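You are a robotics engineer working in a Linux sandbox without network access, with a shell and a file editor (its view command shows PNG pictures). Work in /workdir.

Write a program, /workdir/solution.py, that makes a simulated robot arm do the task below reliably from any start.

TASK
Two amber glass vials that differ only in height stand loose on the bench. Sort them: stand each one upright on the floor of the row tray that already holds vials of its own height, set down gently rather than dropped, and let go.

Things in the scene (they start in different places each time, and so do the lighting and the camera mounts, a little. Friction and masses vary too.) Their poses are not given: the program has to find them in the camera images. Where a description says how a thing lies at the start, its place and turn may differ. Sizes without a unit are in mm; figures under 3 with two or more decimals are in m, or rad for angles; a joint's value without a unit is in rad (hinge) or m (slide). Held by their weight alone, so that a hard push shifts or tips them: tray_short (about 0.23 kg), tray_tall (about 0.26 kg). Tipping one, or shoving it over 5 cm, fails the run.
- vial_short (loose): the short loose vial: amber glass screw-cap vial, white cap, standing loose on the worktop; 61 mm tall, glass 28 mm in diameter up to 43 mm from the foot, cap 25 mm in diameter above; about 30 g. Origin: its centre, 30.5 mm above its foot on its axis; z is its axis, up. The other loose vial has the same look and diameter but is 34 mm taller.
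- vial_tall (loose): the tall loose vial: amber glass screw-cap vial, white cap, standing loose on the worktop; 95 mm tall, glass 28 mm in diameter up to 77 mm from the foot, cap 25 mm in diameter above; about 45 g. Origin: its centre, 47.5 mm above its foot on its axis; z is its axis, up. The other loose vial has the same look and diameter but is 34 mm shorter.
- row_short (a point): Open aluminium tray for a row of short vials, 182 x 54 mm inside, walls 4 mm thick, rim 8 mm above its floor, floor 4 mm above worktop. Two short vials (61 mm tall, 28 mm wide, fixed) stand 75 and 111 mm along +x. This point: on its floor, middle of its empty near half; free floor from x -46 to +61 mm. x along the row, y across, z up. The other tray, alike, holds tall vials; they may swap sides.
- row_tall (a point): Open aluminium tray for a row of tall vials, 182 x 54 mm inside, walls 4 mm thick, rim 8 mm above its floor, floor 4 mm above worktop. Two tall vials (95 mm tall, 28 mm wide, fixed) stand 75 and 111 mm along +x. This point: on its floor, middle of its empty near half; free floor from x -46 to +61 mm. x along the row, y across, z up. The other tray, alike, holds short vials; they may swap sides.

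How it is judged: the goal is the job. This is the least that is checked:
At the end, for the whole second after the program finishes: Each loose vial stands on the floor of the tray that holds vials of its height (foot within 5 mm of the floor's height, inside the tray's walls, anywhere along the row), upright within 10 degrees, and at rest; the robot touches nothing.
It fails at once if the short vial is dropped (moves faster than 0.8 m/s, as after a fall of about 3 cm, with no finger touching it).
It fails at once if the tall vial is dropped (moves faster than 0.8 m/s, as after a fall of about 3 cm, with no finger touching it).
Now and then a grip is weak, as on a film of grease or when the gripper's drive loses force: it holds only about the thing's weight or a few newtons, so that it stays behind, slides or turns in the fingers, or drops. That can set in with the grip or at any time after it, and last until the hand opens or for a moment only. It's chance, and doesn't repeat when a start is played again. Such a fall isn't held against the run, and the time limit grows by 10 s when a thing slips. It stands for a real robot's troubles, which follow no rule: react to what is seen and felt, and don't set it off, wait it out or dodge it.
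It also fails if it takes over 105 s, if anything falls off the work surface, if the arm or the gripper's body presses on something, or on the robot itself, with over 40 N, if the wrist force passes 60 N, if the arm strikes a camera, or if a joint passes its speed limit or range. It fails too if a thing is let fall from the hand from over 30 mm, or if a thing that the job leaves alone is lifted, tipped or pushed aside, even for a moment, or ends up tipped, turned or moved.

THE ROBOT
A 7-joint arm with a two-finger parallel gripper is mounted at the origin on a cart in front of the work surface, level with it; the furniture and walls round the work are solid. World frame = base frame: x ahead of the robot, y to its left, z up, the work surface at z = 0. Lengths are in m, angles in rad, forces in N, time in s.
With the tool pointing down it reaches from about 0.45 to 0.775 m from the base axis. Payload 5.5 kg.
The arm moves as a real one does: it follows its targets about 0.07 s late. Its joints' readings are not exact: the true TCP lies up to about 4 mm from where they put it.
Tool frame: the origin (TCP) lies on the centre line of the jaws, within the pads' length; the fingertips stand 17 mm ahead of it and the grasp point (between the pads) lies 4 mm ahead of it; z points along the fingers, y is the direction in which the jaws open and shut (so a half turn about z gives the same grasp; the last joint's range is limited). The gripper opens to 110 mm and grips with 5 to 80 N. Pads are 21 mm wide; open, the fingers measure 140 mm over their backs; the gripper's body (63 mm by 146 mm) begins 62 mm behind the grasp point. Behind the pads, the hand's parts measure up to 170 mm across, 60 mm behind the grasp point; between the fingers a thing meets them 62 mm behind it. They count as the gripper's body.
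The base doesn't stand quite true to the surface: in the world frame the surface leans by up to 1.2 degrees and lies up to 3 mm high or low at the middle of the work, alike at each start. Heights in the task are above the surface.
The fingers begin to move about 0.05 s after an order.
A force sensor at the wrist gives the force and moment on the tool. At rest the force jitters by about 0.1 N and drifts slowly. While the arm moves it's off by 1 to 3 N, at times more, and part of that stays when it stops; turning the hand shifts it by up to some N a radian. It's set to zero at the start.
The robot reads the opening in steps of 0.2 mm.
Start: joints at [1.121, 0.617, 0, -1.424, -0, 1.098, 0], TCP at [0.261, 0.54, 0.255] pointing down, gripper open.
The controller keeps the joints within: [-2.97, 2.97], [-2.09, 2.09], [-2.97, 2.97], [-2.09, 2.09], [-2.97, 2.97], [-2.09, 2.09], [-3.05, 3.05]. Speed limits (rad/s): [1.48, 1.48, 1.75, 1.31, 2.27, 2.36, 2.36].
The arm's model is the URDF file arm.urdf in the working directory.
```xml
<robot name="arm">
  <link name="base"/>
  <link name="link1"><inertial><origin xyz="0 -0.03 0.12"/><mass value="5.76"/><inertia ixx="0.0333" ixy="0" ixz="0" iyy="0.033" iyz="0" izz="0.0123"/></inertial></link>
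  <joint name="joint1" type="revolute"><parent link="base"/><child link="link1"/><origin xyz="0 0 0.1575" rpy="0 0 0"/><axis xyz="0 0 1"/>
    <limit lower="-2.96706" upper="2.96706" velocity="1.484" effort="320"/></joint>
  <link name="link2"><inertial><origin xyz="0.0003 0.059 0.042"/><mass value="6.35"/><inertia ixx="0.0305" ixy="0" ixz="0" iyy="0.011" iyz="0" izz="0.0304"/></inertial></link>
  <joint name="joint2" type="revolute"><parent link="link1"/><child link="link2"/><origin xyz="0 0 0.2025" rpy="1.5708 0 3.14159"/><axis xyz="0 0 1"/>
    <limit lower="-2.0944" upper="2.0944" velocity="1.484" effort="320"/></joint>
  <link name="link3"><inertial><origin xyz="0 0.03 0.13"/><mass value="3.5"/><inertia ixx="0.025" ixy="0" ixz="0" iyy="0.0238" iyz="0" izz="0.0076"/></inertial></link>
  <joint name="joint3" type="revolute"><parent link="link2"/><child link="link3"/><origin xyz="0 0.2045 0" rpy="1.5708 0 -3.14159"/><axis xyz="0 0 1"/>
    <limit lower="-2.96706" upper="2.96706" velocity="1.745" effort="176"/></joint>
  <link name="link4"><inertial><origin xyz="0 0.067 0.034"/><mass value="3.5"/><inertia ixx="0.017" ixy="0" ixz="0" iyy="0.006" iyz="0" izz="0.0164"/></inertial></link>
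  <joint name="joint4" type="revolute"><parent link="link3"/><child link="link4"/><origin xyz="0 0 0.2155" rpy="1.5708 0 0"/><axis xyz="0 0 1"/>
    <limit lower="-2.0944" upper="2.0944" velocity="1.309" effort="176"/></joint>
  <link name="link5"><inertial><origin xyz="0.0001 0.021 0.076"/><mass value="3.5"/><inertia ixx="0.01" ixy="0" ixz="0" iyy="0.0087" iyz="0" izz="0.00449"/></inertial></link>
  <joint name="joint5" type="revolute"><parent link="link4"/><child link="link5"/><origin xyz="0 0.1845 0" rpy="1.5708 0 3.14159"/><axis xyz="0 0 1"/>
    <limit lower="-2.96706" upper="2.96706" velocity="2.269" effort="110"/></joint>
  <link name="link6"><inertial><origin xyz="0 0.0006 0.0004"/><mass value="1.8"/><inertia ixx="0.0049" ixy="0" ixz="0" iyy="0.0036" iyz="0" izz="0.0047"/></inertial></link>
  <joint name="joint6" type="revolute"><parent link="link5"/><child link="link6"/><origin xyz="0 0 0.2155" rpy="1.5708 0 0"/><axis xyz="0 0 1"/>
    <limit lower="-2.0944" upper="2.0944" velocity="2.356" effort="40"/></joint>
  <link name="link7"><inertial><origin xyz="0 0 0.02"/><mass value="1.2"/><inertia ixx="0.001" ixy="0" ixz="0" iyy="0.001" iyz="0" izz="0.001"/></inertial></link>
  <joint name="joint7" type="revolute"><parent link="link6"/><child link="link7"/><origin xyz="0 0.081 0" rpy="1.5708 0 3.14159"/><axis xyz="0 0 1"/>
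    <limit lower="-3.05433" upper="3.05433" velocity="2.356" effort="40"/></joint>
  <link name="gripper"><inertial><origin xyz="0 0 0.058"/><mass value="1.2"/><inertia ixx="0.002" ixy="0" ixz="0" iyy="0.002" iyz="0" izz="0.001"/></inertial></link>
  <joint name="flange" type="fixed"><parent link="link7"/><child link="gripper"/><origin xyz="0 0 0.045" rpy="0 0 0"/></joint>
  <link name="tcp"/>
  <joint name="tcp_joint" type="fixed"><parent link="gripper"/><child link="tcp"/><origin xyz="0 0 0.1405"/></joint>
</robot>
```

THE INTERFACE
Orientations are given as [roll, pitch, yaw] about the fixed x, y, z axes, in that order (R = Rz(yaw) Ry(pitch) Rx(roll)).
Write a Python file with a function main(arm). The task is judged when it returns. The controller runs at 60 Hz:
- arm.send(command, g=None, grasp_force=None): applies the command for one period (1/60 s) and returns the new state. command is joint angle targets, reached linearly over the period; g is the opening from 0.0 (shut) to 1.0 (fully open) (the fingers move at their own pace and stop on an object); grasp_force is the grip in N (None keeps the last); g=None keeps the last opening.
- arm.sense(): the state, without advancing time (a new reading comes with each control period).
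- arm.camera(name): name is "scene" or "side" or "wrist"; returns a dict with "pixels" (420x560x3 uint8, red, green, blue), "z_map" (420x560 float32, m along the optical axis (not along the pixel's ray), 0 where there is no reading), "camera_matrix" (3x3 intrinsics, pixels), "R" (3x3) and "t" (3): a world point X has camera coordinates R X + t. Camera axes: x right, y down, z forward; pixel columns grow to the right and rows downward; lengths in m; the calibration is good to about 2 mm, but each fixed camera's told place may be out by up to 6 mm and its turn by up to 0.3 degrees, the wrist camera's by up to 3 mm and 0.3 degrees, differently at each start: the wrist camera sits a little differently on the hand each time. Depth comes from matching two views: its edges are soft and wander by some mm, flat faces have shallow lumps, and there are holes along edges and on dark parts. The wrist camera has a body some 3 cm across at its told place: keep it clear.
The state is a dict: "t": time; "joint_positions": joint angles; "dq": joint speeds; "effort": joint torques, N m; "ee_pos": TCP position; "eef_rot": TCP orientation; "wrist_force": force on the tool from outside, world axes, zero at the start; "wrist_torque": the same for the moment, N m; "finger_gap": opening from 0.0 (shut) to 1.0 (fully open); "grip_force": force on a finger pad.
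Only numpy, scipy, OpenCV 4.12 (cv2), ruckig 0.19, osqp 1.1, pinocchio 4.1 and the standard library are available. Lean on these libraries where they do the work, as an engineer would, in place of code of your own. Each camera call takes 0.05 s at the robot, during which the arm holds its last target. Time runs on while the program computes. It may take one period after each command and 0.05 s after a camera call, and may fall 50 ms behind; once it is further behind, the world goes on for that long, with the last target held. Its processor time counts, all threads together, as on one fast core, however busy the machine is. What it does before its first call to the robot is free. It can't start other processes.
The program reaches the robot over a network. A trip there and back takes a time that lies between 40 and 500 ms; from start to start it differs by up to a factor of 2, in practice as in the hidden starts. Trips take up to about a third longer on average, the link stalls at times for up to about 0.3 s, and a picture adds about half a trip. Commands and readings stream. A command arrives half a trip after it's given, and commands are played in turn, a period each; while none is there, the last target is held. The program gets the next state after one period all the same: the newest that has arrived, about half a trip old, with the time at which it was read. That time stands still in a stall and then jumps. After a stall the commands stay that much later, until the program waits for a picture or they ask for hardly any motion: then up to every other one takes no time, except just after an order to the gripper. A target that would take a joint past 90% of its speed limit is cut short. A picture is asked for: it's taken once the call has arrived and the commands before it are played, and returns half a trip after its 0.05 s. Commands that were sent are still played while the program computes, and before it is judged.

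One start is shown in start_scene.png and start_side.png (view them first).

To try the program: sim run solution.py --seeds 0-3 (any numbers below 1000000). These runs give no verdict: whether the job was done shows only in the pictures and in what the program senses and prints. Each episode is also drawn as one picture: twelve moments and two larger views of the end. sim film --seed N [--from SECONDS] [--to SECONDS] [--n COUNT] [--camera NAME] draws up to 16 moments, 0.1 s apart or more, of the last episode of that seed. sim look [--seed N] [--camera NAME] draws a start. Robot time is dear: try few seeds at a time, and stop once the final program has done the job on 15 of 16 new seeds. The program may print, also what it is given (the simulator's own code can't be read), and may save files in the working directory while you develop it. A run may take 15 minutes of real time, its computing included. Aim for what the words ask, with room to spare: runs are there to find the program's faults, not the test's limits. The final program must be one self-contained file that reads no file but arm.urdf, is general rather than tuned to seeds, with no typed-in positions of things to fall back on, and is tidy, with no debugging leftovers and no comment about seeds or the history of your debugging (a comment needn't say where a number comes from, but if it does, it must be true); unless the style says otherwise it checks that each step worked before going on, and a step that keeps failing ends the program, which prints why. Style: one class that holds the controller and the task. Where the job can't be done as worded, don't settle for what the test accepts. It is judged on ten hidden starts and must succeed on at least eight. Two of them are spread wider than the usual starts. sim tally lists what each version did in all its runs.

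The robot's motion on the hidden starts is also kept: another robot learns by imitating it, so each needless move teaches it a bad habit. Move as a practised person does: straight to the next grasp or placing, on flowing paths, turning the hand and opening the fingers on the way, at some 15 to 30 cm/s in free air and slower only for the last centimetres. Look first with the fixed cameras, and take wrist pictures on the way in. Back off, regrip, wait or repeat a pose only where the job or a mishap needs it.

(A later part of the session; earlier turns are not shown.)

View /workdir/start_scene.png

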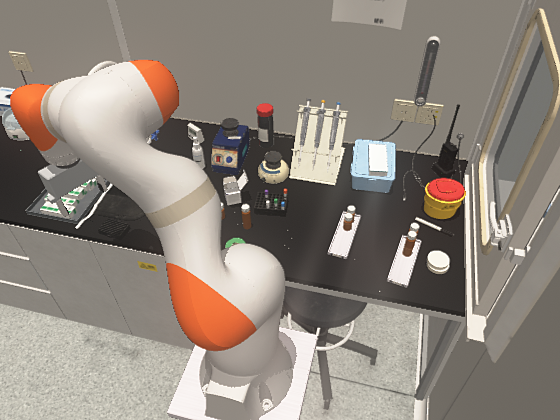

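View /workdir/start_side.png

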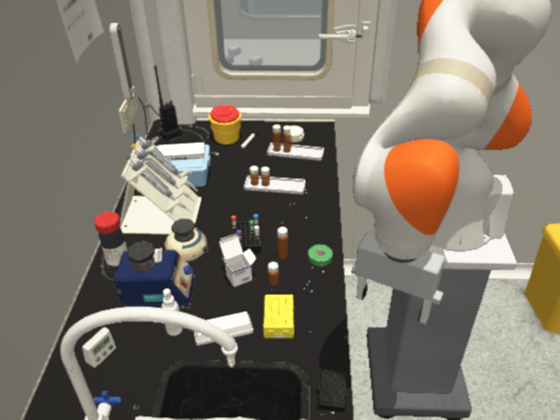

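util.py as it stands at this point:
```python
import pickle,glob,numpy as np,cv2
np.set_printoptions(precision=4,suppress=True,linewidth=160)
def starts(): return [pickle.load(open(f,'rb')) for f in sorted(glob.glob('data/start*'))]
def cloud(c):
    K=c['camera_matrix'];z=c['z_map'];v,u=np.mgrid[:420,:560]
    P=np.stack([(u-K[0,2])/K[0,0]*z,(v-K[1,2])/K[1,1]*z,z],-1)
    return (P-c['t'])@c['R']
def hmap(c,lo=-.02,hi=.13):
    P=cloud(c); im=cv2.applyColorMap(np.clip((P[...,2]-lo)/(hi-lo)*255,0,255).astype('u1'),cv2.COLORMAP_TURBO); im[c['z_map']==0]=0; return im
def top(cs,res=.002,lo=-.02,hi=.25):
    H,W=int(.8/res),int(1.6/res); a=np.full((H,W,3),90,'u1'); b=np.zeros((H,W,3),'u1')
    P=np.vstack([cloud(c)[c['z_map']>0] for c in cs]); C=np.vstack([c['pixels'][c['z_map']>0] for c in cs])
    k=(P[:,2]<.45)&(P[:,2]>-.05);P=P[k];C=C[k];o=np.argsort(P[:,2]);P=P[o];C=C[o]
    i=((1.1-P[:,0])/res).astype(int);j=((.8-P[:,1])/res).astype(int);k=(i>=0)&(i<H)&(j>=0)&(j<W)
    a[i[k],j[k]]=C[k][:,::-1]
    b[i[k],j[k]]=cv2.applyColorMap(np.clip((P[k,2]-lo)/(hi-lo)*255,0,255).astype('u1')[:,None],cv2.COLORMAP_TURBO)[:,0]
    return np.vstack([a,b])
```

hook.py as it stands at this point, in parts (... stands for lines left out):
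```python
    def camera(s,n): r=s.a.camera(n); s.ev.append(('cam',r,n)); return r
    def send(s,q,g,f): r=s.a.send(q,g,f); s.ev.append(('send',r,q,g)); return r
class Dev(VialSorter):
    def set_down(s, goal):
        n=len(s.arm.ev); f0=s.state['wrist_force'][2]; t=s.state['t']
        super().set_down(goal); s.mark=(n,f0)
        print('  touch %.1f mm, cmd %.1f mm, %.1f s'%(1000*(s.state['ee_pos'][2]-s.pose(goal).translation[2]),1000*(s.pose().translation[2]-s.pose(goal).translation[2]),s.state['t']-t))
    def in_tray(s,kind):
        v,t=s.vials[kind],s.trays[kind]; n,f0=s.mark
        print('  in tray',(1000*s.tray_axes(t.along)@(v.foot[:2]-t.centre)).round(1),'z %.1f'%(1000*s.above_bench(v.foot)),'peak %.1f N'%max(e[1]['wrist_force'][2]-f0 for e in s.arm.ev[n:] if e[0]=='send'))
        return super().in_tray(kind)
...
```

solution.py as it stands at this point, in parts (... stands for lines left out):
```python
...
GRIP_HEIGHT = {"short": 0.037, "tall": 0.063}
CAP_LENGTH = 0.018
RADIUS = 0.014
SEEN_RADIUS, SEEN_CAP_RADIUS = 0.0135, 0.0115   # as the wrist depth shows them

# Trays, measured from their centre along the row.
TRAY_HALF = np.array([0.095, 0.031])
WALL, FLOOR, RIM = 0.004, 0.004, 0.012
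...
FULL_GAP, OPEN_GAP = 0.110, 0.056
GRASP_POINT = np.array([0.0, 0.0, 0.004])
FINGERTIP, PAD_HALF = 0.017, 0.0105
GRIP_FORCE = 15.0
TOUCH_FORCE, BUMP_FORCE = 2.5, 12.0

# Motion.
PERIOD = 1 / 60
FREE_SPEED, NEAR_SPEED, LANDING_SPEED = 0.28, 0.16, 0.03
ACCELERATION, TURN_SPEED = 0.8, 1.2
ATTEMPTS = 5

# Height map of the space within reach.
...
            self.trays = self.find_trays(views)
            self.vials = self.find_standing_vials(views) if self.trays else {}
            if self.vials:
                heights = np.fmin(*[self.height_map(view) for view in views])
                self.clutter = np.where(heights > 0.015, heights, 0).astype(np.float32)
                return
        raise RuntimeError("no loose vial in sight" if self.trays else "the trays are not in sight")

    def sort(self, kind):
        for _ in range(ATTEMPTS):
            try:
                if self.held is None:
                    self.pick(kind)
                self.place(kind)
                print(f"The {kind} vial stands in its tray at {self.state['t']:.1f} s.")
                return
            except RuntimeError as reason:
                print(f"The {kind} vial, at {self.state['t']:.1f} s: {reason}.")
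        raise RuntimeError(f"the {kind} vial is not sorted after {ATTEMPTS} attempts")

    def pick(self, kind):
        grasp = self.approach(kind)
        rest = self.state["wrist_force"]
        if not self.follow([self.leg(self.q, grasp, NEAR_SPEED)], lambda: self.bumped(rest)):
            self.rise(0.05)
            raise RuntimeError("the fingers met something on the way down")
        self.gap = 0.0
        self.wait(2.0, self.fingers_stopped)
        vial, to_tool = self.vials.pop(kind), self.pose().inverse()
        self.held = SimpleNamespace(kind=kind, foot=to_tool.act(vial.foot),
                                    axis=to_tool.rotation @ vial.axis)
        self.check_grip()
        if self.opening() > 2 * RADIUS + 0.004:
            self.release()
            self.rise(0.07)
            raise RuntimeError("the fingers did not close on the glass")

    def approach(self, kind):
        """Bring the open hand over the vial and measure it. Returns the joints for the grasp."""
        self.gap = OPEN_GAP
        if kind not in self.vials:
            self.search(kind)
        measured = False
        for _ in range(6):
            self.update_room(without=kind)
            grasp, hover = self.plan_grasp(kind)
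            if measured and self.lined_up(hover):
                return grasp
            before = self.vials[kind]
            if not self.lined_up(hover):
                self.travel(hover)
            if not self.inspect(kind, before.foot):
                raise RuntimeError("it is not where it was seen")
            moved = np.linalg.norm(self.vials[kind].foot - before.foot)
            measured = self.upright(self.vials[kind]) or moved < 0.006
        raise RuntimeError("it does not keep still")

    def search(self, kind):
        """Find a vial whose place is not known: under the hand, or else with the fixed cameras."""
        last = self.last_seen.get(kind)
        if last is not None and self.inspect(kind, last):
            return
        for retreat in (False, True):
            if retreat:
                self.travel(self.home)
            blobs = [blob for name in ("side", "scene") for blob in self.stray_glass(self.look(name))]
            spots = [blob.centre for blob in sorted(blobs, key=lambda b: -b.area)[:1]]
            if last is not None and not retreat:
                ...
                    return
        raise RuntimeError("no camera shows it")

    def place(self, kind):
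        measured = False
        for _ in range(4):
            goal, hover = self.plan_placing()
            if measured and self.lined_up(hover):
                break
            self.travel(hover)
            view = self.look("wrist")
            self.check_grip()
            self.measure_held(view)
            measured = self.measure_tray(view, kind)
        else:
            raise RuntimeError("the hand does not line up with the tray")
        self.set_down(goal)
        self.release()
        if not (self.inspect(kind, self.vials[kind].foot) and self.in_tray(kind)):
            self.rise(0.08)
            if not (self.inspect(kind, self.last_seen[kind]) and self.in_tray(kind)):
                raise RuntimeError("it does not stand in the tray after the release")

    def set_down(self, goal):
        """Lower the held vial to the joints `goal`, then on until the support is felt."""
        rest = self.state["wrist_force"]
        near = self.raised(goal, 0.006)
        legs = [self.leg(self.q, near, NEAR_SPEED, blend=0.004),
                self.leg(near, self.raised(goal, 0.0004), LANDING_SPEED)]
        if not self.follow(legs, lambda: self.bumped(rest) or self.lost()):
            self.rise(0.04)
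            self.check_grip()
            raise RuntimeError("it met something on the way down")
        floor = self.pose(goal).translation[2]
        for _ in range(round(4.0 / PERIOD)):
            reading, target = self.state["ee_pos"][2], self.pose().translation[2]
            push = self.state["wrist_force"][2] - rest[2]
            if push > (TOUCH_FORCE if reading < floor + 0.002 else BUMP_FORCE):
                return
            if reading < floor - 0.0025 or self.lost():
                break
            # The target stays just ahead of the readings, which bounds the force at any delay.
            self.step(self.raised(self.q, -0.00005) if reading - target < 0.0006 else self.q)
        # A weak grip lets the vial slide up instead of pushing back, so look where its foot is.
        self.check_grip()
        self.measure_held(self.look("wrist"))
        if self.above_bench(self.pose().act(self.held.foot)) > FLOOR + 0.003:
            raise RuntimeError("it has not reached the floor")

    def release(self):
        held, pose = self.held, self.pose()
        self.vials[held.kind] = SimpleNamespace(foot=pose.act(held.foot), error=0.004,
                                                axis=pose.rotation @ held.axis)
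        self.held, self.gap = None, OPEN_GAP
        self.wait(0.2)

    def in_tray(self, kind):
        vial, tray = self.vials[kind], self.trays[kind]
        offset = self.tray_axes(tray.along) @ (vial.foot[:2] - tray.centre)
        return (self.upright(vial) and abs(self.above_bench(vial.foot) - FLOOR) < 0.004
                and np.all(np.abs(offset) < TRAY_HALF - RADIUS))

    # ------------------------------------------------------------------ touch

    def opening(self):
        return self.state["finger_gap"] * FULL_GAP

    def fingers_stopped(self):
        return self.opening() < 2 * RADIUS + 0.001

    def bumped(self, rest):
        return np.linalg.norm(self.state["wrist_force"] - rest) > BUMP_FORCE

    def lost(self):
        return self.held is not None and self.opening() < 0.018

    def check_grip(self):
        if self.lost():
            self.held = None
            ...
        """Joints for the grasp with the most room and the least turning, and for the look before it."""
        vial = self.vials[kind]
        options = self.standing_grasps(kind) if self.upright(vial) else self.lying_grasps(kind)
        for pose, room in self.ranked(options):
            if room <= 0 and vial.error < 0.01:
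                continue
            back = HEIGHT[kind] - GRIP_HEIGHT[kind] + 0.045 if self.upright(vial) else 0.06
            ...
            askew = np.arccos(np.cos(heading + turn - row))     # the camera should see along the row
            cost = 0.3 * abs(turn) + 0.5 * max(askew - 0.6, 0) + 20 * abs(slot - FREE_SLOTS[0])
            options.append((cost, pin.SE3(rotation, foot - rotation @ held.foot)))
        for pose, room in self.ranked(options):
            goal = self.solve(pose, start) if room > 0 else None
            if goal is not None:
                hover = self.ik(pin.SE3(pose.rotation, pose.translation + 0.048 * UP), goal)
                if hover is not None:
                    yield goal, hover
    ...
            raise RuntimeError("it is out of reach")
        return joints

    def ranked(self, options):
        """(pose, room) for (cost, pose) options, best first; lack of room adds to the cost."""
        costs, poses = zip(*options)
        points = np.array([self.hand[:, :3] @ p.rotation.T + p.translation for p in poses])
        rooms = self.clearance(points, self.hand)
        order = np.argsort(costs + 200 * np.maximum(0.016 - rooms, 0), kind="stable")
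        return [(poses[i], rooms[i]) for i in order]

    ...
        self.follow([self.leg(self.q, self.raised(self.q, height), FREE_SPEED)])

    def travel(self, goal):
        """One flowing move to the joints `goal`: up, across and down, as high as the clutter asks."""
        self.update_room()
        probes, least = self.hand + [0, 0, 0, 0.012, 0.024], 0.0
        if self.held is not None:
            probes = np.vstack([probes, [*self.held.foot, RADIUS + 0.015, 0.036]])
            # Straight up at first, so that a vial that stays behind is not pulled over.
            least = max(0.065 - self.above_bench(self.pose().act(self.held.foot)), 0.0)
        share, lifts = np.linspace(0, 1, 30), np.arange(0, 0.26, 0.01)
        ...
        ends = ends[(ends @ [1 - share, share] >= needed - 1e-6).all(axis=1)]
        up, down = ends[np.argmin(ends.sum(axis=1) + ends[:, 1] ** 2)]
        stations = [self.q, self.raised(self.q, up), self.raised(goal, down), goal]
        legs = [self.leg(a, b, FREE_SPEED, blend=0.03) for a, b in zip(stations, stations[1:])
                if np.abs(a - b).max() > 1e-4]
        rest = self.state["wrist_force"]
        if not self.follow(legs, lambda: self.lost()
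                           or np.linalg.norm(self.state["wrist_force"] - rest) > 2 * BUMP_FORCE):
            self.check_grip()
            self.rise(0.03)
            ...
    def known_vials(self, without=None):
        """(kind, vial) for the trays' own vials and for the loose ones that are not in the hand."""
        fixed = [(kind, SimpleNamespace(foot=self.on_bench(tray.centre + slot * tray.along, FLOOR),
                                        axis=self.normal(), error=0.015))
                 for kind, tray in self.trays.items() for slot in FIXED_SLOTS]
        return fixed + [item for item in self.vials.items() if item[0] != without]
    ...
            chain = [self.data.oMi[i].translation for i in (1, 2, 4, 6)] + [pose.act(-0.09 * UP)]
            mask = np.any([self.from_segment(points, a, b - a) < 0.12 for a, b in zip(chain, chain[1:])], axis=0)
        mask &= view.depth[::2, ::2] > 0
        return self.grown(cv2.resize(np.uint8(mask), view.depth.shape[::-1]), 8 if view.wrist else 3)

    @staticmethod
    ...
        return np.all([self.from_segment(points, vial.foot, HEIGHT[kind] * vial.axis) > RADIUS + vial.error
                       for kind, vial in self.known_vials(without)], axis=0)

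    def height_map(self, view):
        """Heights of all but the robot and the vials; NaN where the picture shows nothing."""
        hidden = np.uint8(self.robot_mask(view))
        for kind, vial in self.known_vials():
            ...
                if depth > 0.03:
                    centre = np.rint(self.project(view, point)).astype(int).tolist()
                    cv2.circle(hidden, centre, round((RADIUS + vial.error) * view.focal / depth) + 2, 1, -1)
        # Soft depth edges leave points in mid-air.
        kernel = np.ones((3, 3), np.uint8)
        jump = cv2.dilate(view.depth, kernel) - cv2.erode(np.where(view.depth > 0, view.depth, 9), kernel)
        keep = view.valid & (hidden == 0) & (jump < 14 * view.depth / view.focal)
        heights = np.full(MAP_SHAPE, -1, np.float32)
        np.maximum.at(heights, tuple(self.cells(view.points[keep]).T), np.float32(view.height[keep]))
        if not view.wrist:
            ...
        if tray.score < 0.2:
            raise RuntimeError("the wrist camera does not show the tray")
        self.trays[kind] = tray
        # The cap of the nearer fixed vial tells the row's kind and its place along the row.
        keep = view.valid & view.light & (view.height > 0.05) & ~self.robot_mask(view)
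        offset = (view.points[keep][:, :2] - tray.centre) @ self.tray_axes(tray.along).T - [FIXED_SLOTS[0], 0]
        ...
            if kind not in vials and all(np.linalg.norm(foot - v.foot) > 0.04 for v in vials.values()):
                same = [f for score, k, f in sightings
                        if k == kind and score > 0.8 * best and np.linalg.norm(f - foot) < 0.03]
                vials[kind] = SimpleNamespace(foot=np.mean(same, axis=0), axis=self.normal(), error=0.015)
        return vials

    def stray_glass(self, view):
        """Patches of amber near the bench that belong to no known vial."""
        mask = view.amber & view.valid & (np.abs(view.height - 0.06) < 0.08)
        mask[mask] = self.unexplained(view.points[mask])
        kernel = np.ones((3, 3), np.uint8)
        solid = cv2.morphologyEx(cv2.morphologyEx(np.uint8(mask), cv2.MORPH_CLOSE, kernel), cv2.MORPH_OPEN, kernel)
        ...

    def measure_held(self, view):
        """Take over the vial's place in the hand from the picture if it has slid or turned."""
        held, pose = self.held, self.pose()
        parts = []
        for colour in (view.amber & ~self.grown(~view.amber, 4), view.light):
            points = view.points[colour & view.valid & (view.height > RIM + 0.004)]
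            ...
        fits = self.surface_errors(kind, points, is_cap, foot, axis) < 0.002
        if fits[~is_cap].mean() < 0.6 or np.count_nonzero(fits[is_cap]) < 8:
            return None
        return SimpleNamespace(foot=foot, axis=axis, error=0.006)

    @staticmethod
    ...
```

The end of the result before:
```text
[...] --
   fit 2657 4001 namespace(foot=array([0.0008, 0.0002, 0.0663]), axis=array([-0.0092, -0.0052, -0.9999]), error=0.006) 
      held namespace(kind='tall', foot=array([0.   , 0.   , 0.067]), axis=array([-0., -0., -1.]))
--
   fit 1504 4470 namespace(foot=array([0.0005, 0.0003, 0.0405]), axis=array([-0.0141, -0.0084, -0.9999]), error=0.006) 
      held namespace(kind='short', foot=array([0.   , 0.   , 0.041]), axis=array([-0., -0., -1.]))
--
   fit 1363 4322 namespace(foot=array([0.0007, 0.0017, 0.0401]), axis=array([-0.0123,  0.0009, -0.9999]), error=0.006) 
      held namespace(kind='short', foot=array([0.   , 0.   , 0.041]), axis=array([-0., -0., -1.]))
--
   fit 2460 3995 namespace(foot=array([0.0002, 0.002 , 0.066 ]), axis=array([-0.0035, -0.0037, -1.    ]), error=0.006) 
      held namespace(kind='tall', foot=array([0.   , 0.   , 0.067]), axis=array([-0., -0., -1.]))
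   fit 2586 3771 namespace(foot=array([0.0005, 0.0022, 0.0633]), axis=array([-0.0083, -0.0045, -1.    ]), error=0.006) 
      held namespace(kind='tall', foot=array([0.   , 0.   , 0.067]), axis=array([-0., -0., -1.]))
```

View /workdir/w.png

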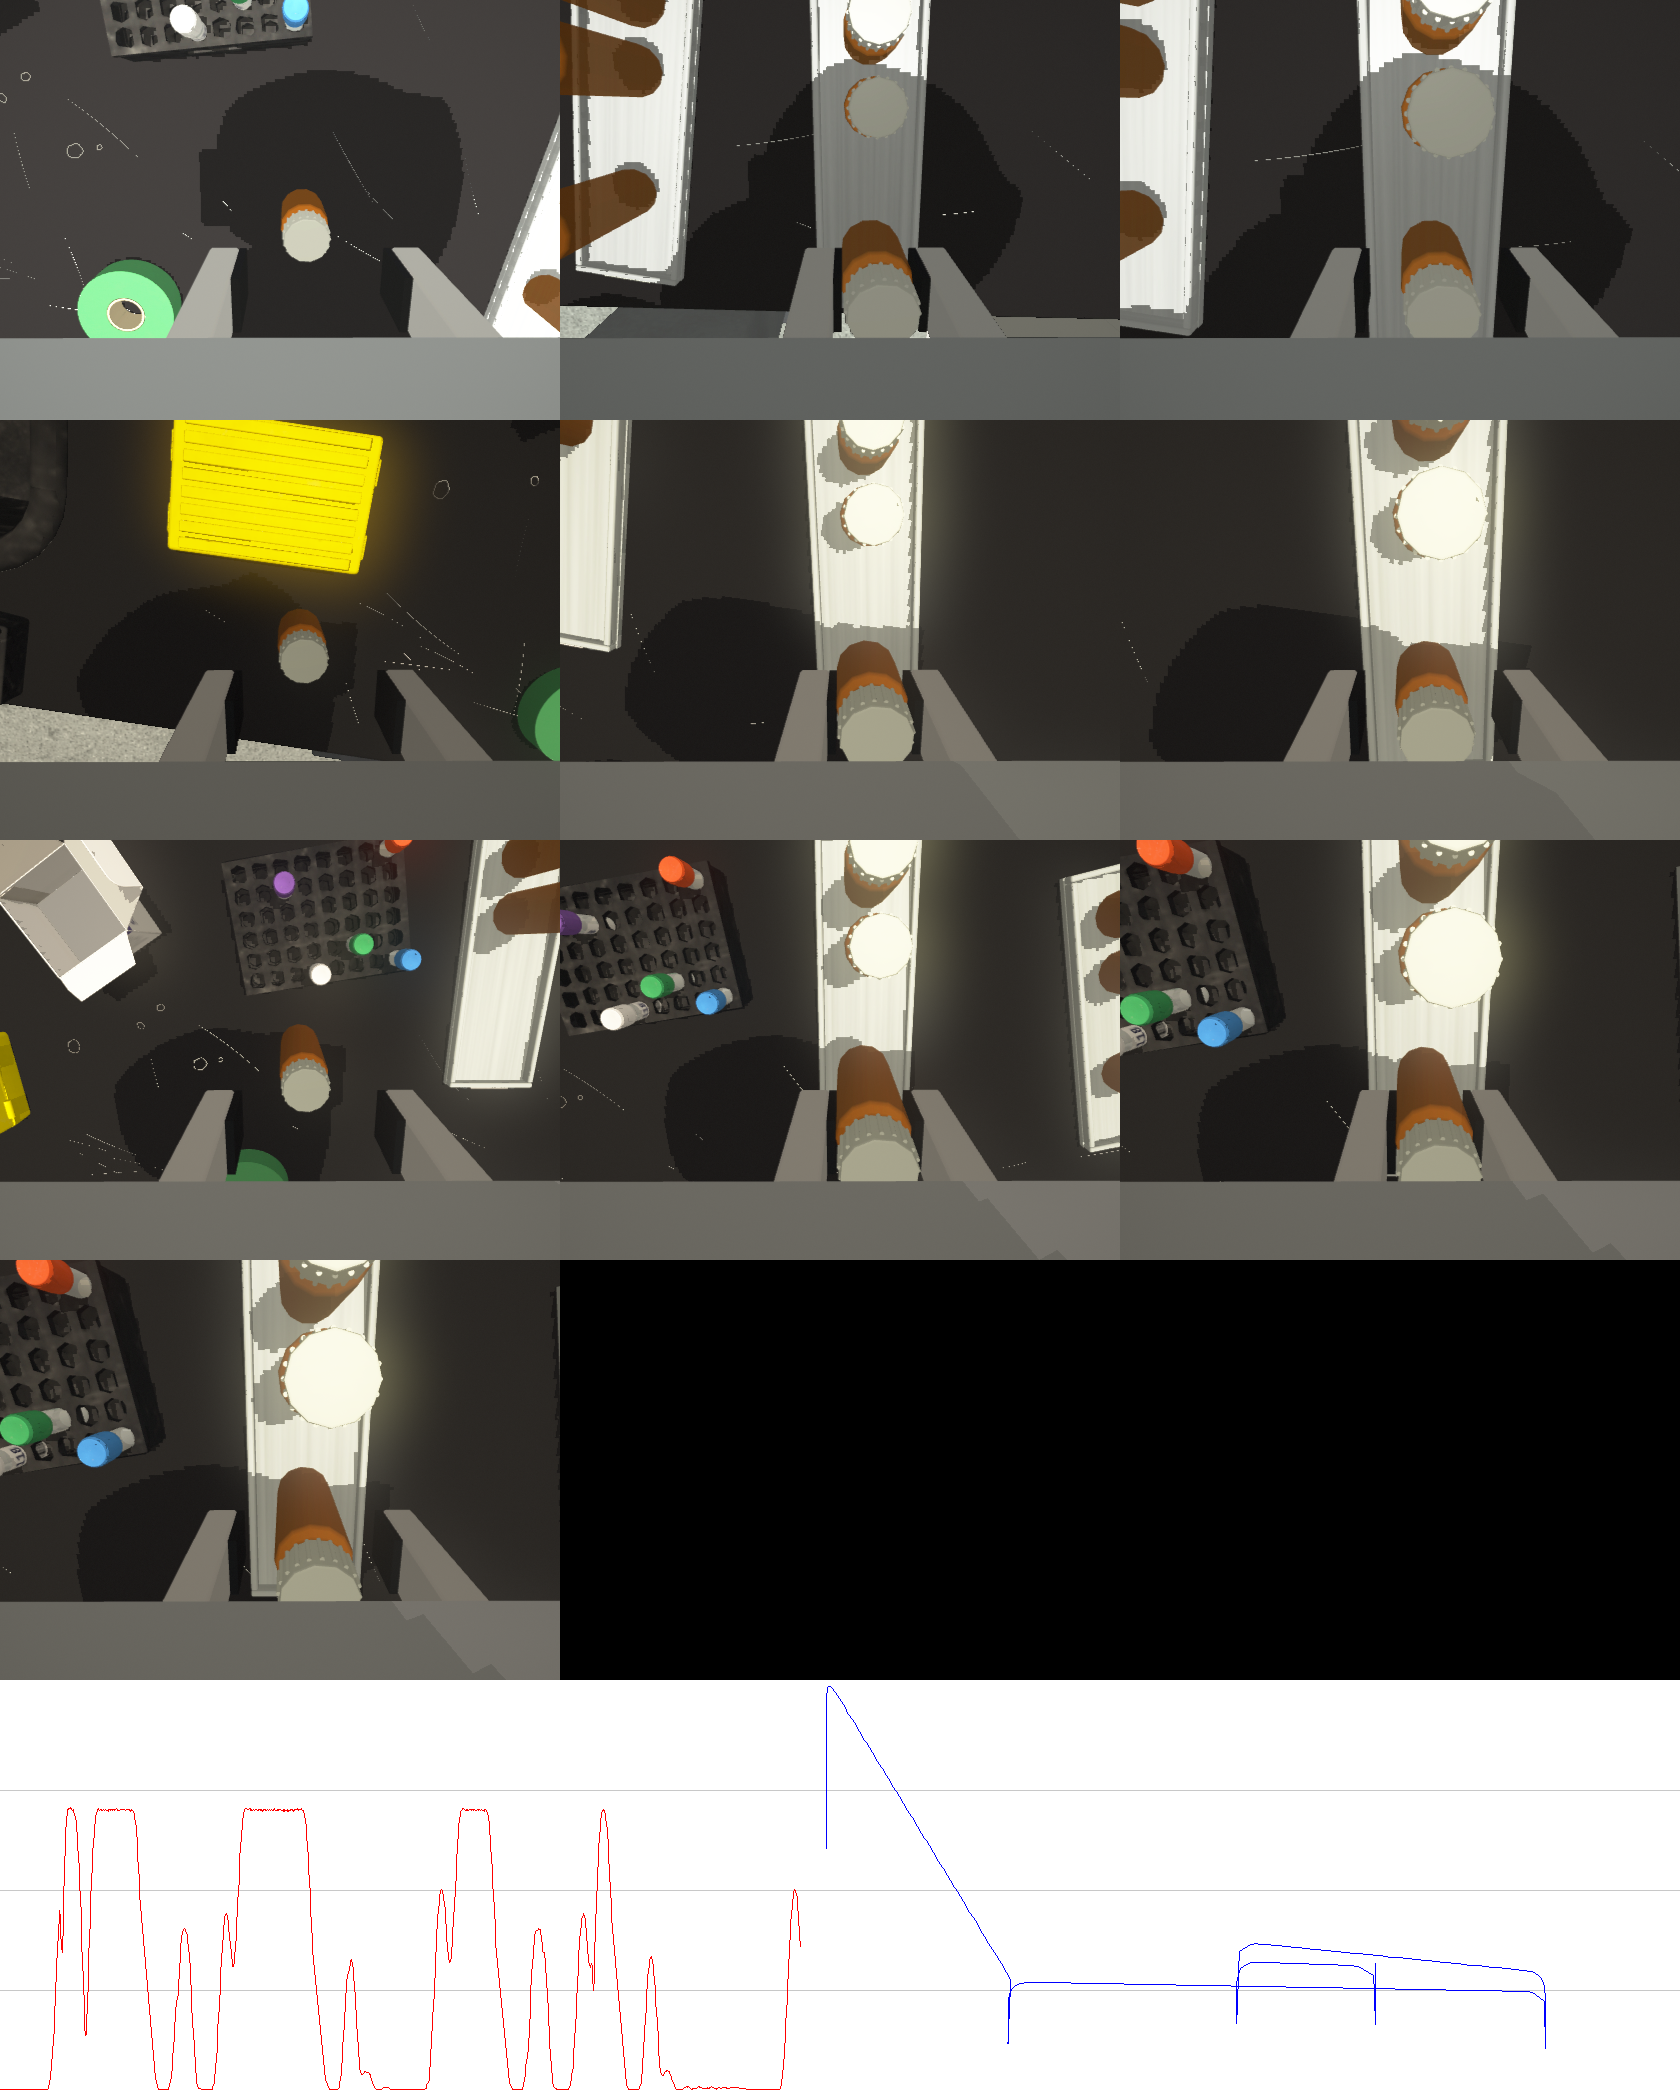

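```bash
cd /workdir; cat > ed.py <<'E'
s=open('solution.py').read()
def rep(a,b):
    global s
    assert s.count(a)==1,(s.count(a),a); s=s.replace(a,b)
def between(a,b,new):
    global s
    i=s.index(a);j=s.index(b,i); s=s[:i]+new+s[j:]
def save(): open('solution.py','w').write(s)
E
cat > e1.py <<'E'
from ed import *
rep("GRIP_FORCE = 15.0","GRIP_FORCE = 12.0")
rep("0.28, 0.16, 0.03","0.28, 0.16, 0.05")
rep("ATTEMPTS = 5","ATTEMPTS = 6")
rep("""                heights = np.fmin(*[self.height_map(view) for view in views])
""","""                heights = np.fmax(self.height_map(*views), self.height_map(*views[::-1]))
""")
between("    def sort(self, kind):","    def search(self, kind):",'''    def sort(self, kind):
        for _ in range(ATTEMPTS):
            try:
                if self.held is None:
                    plan = self.approach(kind)
                    if plan is not None:
                        self.pick(kind, *plan)
                if self.held is not None:
                    self.place(kind)
                print(f"The {kind} vial stands in its tray at {self.state['t']:.1f} s.")
                return
            except RuntimeError as reason:
                print(f"The {kind} vial, at {self.state['t']:.1f} s: {reason}.")
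        raise RuntimeError(f"the {kind} vial is not sorted after {ATTEMPTS} attempts")

    def approach(self, kind):
        """Bring the open hand over the vial and measure it.

        Returns the joints at and above the grasp, or None if the vial already stands in its tray.
        """
        self.gap = OPEN_GAP
        if kind not in self.vials:
            self.search(kind)
        measured = False
        for _ in range(6):
            if self.in_tray(kind):
                return None
            self.update_room(without=kind)
            grasp, hover = self.plan_grasp(kind)
            if measured and self.lined_up(hover):
                return grasp, hover
            before = self.vials[kind]
            if not self.lined_up(hover):
                self.travel(hover)
            if not self.inspect(kind, before.foot):
                raise RuntimeError("it is not where it was seen")
            moved = np.linalg.norm(self.vials[kind].foot - before.foot)
            measured = self.upright(self.vials[kind]) or moved < 0.006
        raise RuntimeError("it does not keep still")

    def pick(self, kind, grasp, hover):
        rest = self.state["wrist_force"]
        legs = [self.leg(self.q, hover, NEAR_SPEED, blend=0.014), self.leg(hover, grasp, NEAR_SPEED)]
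        if not self.follow(legs, lambda: self.bumped(rest)):
            self.rise(0.05)
            raise RuntimeError("the fingers met something on the way down")
        self.gap = 0.0
        self.wait(2.0, self.fingers_closed)
        vial, to_tool = self.vials.pop(kind), self.pose().inverse()
        self.held = SimpleNamespace(kind=kind, foot=to_tool.act(vial.foot), by_cap=False,
                                    axis=to_tool.rotation @ vial.axis)
        self.check_grip()
        if not self.fingers_closed():
            self.release()
            self.rise(0.07)
            raise RuntimeError("the fingers did not close on the glass")

''')
between("    def place(self, kind):","    def release(self):",'''    def place(self, kind):
        measured = False
        for _ in range(5):
            goal, hover = self.plan_placing()
            if measured and self.lined_up(hover):
                break
            arrived = self.travel(hover)
            view = self.look("wrist")
            self.check_grip()
            self.measure_held(view)
            measured = arrived and self.measure_tray(view, kind)
        else:
            raise RuntimeError("the hand does not line up with the tray")
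        self.set_down(goal, hover)
        self.release()
        if not (self.inspect(kind, self.vials[kind].foot) and self.in_tray(kind)):
            self.rise(0.08)
            if not (self.inspect(kind, self.last_seen[kind]) and self.in_tray(kind)):
                raise RuntimeError("it does not stand in the tray after the release")

    def set_down(self, goal, hover):
        """Lower the held vial until the floor is felt, or its foot is seen to be on the floor."""
        rest = self.state["wrist_force"]
        legs = [self.leg(self.q, hover, NEAR_SPEED, blend=0.012),
                self.leg(hover, self.raised(goal, -0.0002), LANDING_SPEED)]
        for _ in range(3):
            if not self.follow(legs, lambda: self.bumped(rest) or self.slipping()):
                self.rise(0.03)
                self.check_grip()
                raise RuntimeError("it slid or met something on the way down")
            if self.feel_floor(rest):
                return
            # In a weak grip the vial slides up instead of pushing back.
            view = self.look("wrist")
            self.check_grip()
            self.measure_held(view)
            left = self.above_bench(self.pose().act(self.held.foot)) - FLOOR
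            if left < 0.001:
                return
            legs = [self.leg(self.q, self.raised(self.q, -left), LANDING_SPEED)]
        raise RuntimeError("it has not reached the floor")

    def feel_floor(self, rest):
        """Creep down with the target just ahead of the readings, which bounds the force at any delay."""
        expected = self.pose().translation[2]
        for _ in range(round(3.0 / PERIOD)):
            reading, target = self.state["ee_pos"][2], self.pose().translation[2]
            push = self.state["wrist_force"][2] - rest[2]
            if reading < expected + 0.002 and push > TOUCH_FORCE:
                return True
            if push > BUMP_FORCE:
                self.rise(0.03)
                raise RuntimeError("it met something above the floor")
            if reading < expected - 0.0015 or self.lost():
                break
            self.step(self.raised(self.q, -0.00004) if reading - target < 0.0004 else self.q)
        return False

''')
rep("def fingers_stopped","def fingers_closed")
rep('''    def check_grip(self):''','''    def slipping(self):
        """Whether the fingers have closed further since the held vial was last measured."""
        return self.lost() or (self.held is not None and self.on_cap() and not self.held.by_cap)

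    def on_cap(self):
        return self.opening() < 2 * RADIUS - 0.002

    def check_grip(self):''')
rep('''    def bumped(self, rest):
        return np.linalg.norm(self.state["wrist_force"] - rest) > BUMP_FORCE''','''    def bumped(self, rest, limit=BUMP_FORCE):
        return np.linalg.norm(self.state["wrist_force"] - rest) > limit''')
rep('''up, across and down, as high as the clutter asks."""''','''up, across and down, as high as the clutter asks.

        Returns False if it stopped short because the held vial slid.
        """''')
rep('''            probes = np.vstack([probes, [*self.held.foot, RADIUS + 0.015, 0.036]])
''','''            top = self.held.foot + HEIGHT[self.held.kind] * self.held.axis
            probes = np.vstack([probes, *([*end, RADIUS + 0.015, 0.036] for end in (self.held.foot, top))])
''')
rep("FREE_SPEED, blend=0.03)","FREE_SPEED, blend=0.04)")
between("        if not self.follow(legs, lambda: self.lost()\n","    def leg(",'''        arrived = self.follow(legs, lambda: self.slipping() or self.bumped(rest, 2 * BUMP_FORCE))
        self.check_grip()
        if not arrived and not self.slipping():
            self.rise(0.03)
            raise RuntimeError("the hand met something on the way")
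        return arrived

''')
rep("pose.translation + 0.048 * UP","pose.translation + 0.022 * UP")
rep('''        for pose, room in self.ranked(options):
            if room <= 0 and vial.error < 0.01:''','''        for pose, room in self.ranked(options, wanted=vial.error + 0.003):
            if room <= 0 and vial.error < ROUGH:''')
rep('''        for pose, room in self.ranked(options):
            goal''','''        for pose, room in self.ranked(options, wanted=0.012):
            goal''')
rep('''    def ranked(self, options):
        """(pose, room) for (cost, pose) options, best first; lack of room adds to the cost."""''','''    def ranked(self, options, wanted):
        """(pose, room) for (cost, pose) options, best first; less room than `wanted` adds to the cost."""''')
rep("0.016 - rooms","wanted - rooms")
rep("# Trays, measured","ROUGH, FINE = 0.015, 0.006                      # error allowed for the fixed cameras and the wrist's\n\n# Trays, measured")
import ed
ed.s=ed.s.replace("shows them\n\nROUGH","shows them\nROUGH").replace("error=0.015","error=ROUGH").replace("error=0.006","error=FINE").replace("error=0.004","error=FINE")
rep("8 if view.wrist else 3)","8)")
rep('''    def height_map(self, view):
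        """Heights of all but the robot and the vials; NaN where the picture shows nothing."""''','''    def height_map(self, view, witness=None):
        """Heights of all but the robot and the vials; NaN where the picture shows nothing."""''')
rep("        # Soft depth edges leave points in mid-air.\n","        # Soft depth edges leave points in mid-air: drop steep ones, and those the witness sees through.\n")
rep('''        heights = np.full(MAP_SHAPE, -1''','''        if witness is not None:
            nearest = cv2.erode(witness.depth, kernel, iterations=2)
            behind = self.sample(witness, nearest, view.points) - (view.points - witness.eye) @ witness.matrix[2]
            keep = cv2.morphologyEx(np.uint8(keep & (behind < 0.04)), cv2.MORPH_OPEN, kernel) > 0
        heights = np.full(MAP_SHAPE, -1''')
rep("tells the row's kind and its place along the row.","tells which kind the row holds.")
rep('''        mask = view.amber & view.valid & (np.abs(view.height - 0.06) < 0.08)
''','''        mask = view.amber & view.valid & (view.height > (0.002 if view.wrist else -0.02)) & (view.height < 0.14)
''')
rep('''        held, pose = self.held, self.pose()
        parts = []''','''        held, pose = self.held, self.pose()
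        held.by_cap = self.on_cap()
        parts = []''')
save()
E
python3 e1.py; sed -i 's/def set_down(s, goal)/def set_down(s, goal, hover)/; s/super().set_down(goal); s.mark=(n,f0)/s.mark=(n,f0); super().set_down(goal,hover)/; s/        v,t=s.vials\[kind\],s.trays\[kind\]; n,f0=s.mark/        if not getattr(s,"mark",None): return super().in_tray(kind)\n        v,t=s.vials[kind],s.trays[kind]; n,f0=s.mark; s.mark=None/' hook.py
cat > t4.py <<'E'
from util import *
import solution as so,time,collections
N=so.SimpleNamespace
class A:
    def __init__(s,d): s.d=d;s.Q=[]
    def sense(s): return s.d['s']
    def camera(s,n): return s.d[n]
    def send(s,q,g,f): s.Q.append(q);return s.d['s']
def cycle(v,k):
    v.update_room(k);g,h=v.plan_grasp(k);v.travel(h);v.follow([v.leg(h,g,.16)])
    x=v.vials.pop(k);T=v.pose().inverse();v.held=N(kind=k,foot=T.act(x.foot),axis=T.rotation@x.axis,by_cap=False)
    g,h=v.plan_placing();v.travel(h);v.follow([v.leg(h,g,.05)]);v.release()
ims=[];rng=np.random.default_rng(0);res=collections.Counter()
for d in starts():
    a=A(d);v=so.VialSorter(a);v.survey()
    h=cv2.applyColorMap(np.clip(v.clutter/.2*255,0,255).astype('u1'),cv2.COLORMAP_TURBO)[::-1,::-1].copy()
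    for k in sorted(v.vials,key=lambda k:-v.vials[k].foot[1]): cycle(v,k)
    P=np.array([v.pose(q).translation for q in a.Q]);c=v.cells(P);cv2.polylines(h,[np.int32(np.c_[449-c[:,1],224-c[:,0]])],False,(255,255,255))
    g=np.full((100,450,3),255,'u1');cv2.polylines(g,[np.int32(np.c_[449-c[:,1],99-P[:,2]/.004])],False,(255,0,0));ims.append(np.vstack([h,g]))
    for i in range(14):
        k=['short','tall'][i%2];p=rng.uniform([.4,-.3],[.6,.25]);an=rng.uniform(-np.pi,np.pi);ax=np.array([np.cos(an),np.sin(an),0])
        v.held=None;v.vials={};v.update_room();foot=v.on_bench(p,.014)-ax*so.HEIGHT[k]/2
        c=v.cells(foot+np.outer(np.linspace(0,so.HEIGHT[k],5),ax))
        if v.room[0,c[:,0],c[:,1]].min()<.014: continue
        v.vials={k:N(foot=foot,axis=ax,error=so.FINE)};v.q=v.home;v.q=v.plan_lookout(foot);a.Q=[];t=time.process_time()
        try:
            cycle(v,k);v.rise(.08);res['ok']+=1;P=np.array([v.pose(q).translation for q in a.Q])
            if i<3:print(k,p,round(np.degrees(an)),'T %.1f zmax %.2f lean %.0f cpu %.2f'%(len(P)/60,P[:,2].max(),np.degrees(np.arccos(-v.pose().rotation[2,2])),time.process_time()-t),np.abs(a.Q).max(0).round(2))
        except RuntimeError as e: res[str(e)]+=1;print('  FAIL',k,p,round(np.degrees(an)),e,'%.2f'%(time.process_time()-t),v.room[0,c[:,0],c[:,1]].min())
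print(res);ims+=[ims[0]*0]*2
cv2.imwrite('m.png',cv2.resize(np.vstack([np.hstack(ims[i:i+3]) for i in (0,3,6,9)]),None,fx=1.4,fy=1.4))
E
OMP_NUM_THREADS=1 OPENBLAS_NUM_THREADS=1 python3 t4.py
```

View /workdir/m.png

```text
  FAIL short [0.4399 0.2182] -49 there is no room or reach to grasp it 0.03 0.032863203
  FAIL tall [0.4211 0.046 ] 154 there is no room or reach to grasp it 0.05 0.015280001
  FAIL short [0.4881 0.225 ] 0 the arm cannot rise from here 0.12 0.051457603
  FAIL tall [0.485  0.0411] 178 there is no room or reach to grasp it 0.05 0.020251602
short [0.4829 0.104 ] 76 T 8.2 zmax 0.21 lean 55 cpu 0.13 [1.08 1.01 0.   1.98 1.96 1.22 0.64]
tall [ 0.5864 -0.2368] 82 T 7.5 zmax 0.22 lean 75 cpu 0.14 [0.92 1.21 0.   1.83 1.   1.47 2.95]
  FAIL short [0.4081 0.1026] 41 there is no room or reach to grasp it 0.03 0.016431602
  FAIL tall [0.4057 0.0956] -174 there is no room or reach to grasp it 0.03 0.022920001
  FAIL short [ 0.5776 -0.1758] -135 there is no room or reach to grasp it 0.04 0.020757202
  FAIL tall [0.4577 0.0224] 19 the arm cannot rise from here 0.12 0.045840003
  FAIL short [0.4813 0.2005] -164 there is no room or reach to grasp it 0.09 0.0474972
  FAIL short [ 0.402  -0.0992] -152 there is no room or reach to grasp it 0.05 0.0476376
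  FAIL short [0.4791 0.2006] 22 the arm cannot rise from here 0.12 0.045334402
  FAIL short [ 0.5047 -0.2511] 173 there is no room or reach to grasp it 0.03 0.016431602
  FAIL tall [0.4375 0.0699] -110 there is no room or reach to grasp it 0.05 0.062412
  FAIL short [0.5155 0.0312] 166 the arm cannot rise from here 0.13 0.022920001
  FAIL tall [0.4845 0.1826] -149 the arm cannot rise from here 0.15 0.032217205
  FAIL tall [0.4645 0.1382] -99 the arm cannot rise from here 0.12 0.04966
  FAIL short [ 0.4725 -0.0704] 15 the arm cannot rise from here 0.13 0.08022001
  FAIL tall [ 0.4225 -0.0762] -180 there is no room or reach to grasp it 0.06 0.08404001
  FAIL short [0.5489 0.1685] -130 there is no room or reach to grasp it 0.03 0.014774401
  FAIL short [ 0.5688 -0.0667] 173 the arm cannot rise from here 0.19 0.0567944
  FAIL short [0.5064 0.1473] 179 the arm cannot rise from here 0.15 0.014774401
  FAIL tall [0.4969 0.1944] -149 the arm cannot rise from here 0.15 0.026234401
  FAIL short [0.4788 0.2456] 153 the arm cannot rise from here 0.13 0.061120003
  FAIL tall [ 0.5802 -0.112 ] -94 there is no room or reach to grasp it 0.03 0.041514404
  FAIL short [ 0.516  -0.1949] 171 there is no room or reach to grasp it 0.03 0.014774402
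  FAIL tall [ 0.4215 -0.0514] -38 the arm cannot rise from here 0.13 0.034380004
  FAIL tall [ 0.5452 -0.2545] -53 there is no room or reach to grasp it 0.04 0.032863203
short [ 0.504  -0.0653] -165 T 9.2 zmax 0.16 lean 74 cpu 0.16 [1.1  1.24 0.   2.05 1.14 1.28 2.39]
  FAIL short [ 0.5496 -0.2523] -27 there is no room or reach to grasp it 0.03 0.042020004
  FAIL short [0.4346 0.0225] 165 there is no room or reach to grasp it 0.06 0.037694402
Counter({'ok': 22, 'there is no room or reach to grasp it': 17, 'the arm cannot rise from here': 12})
```

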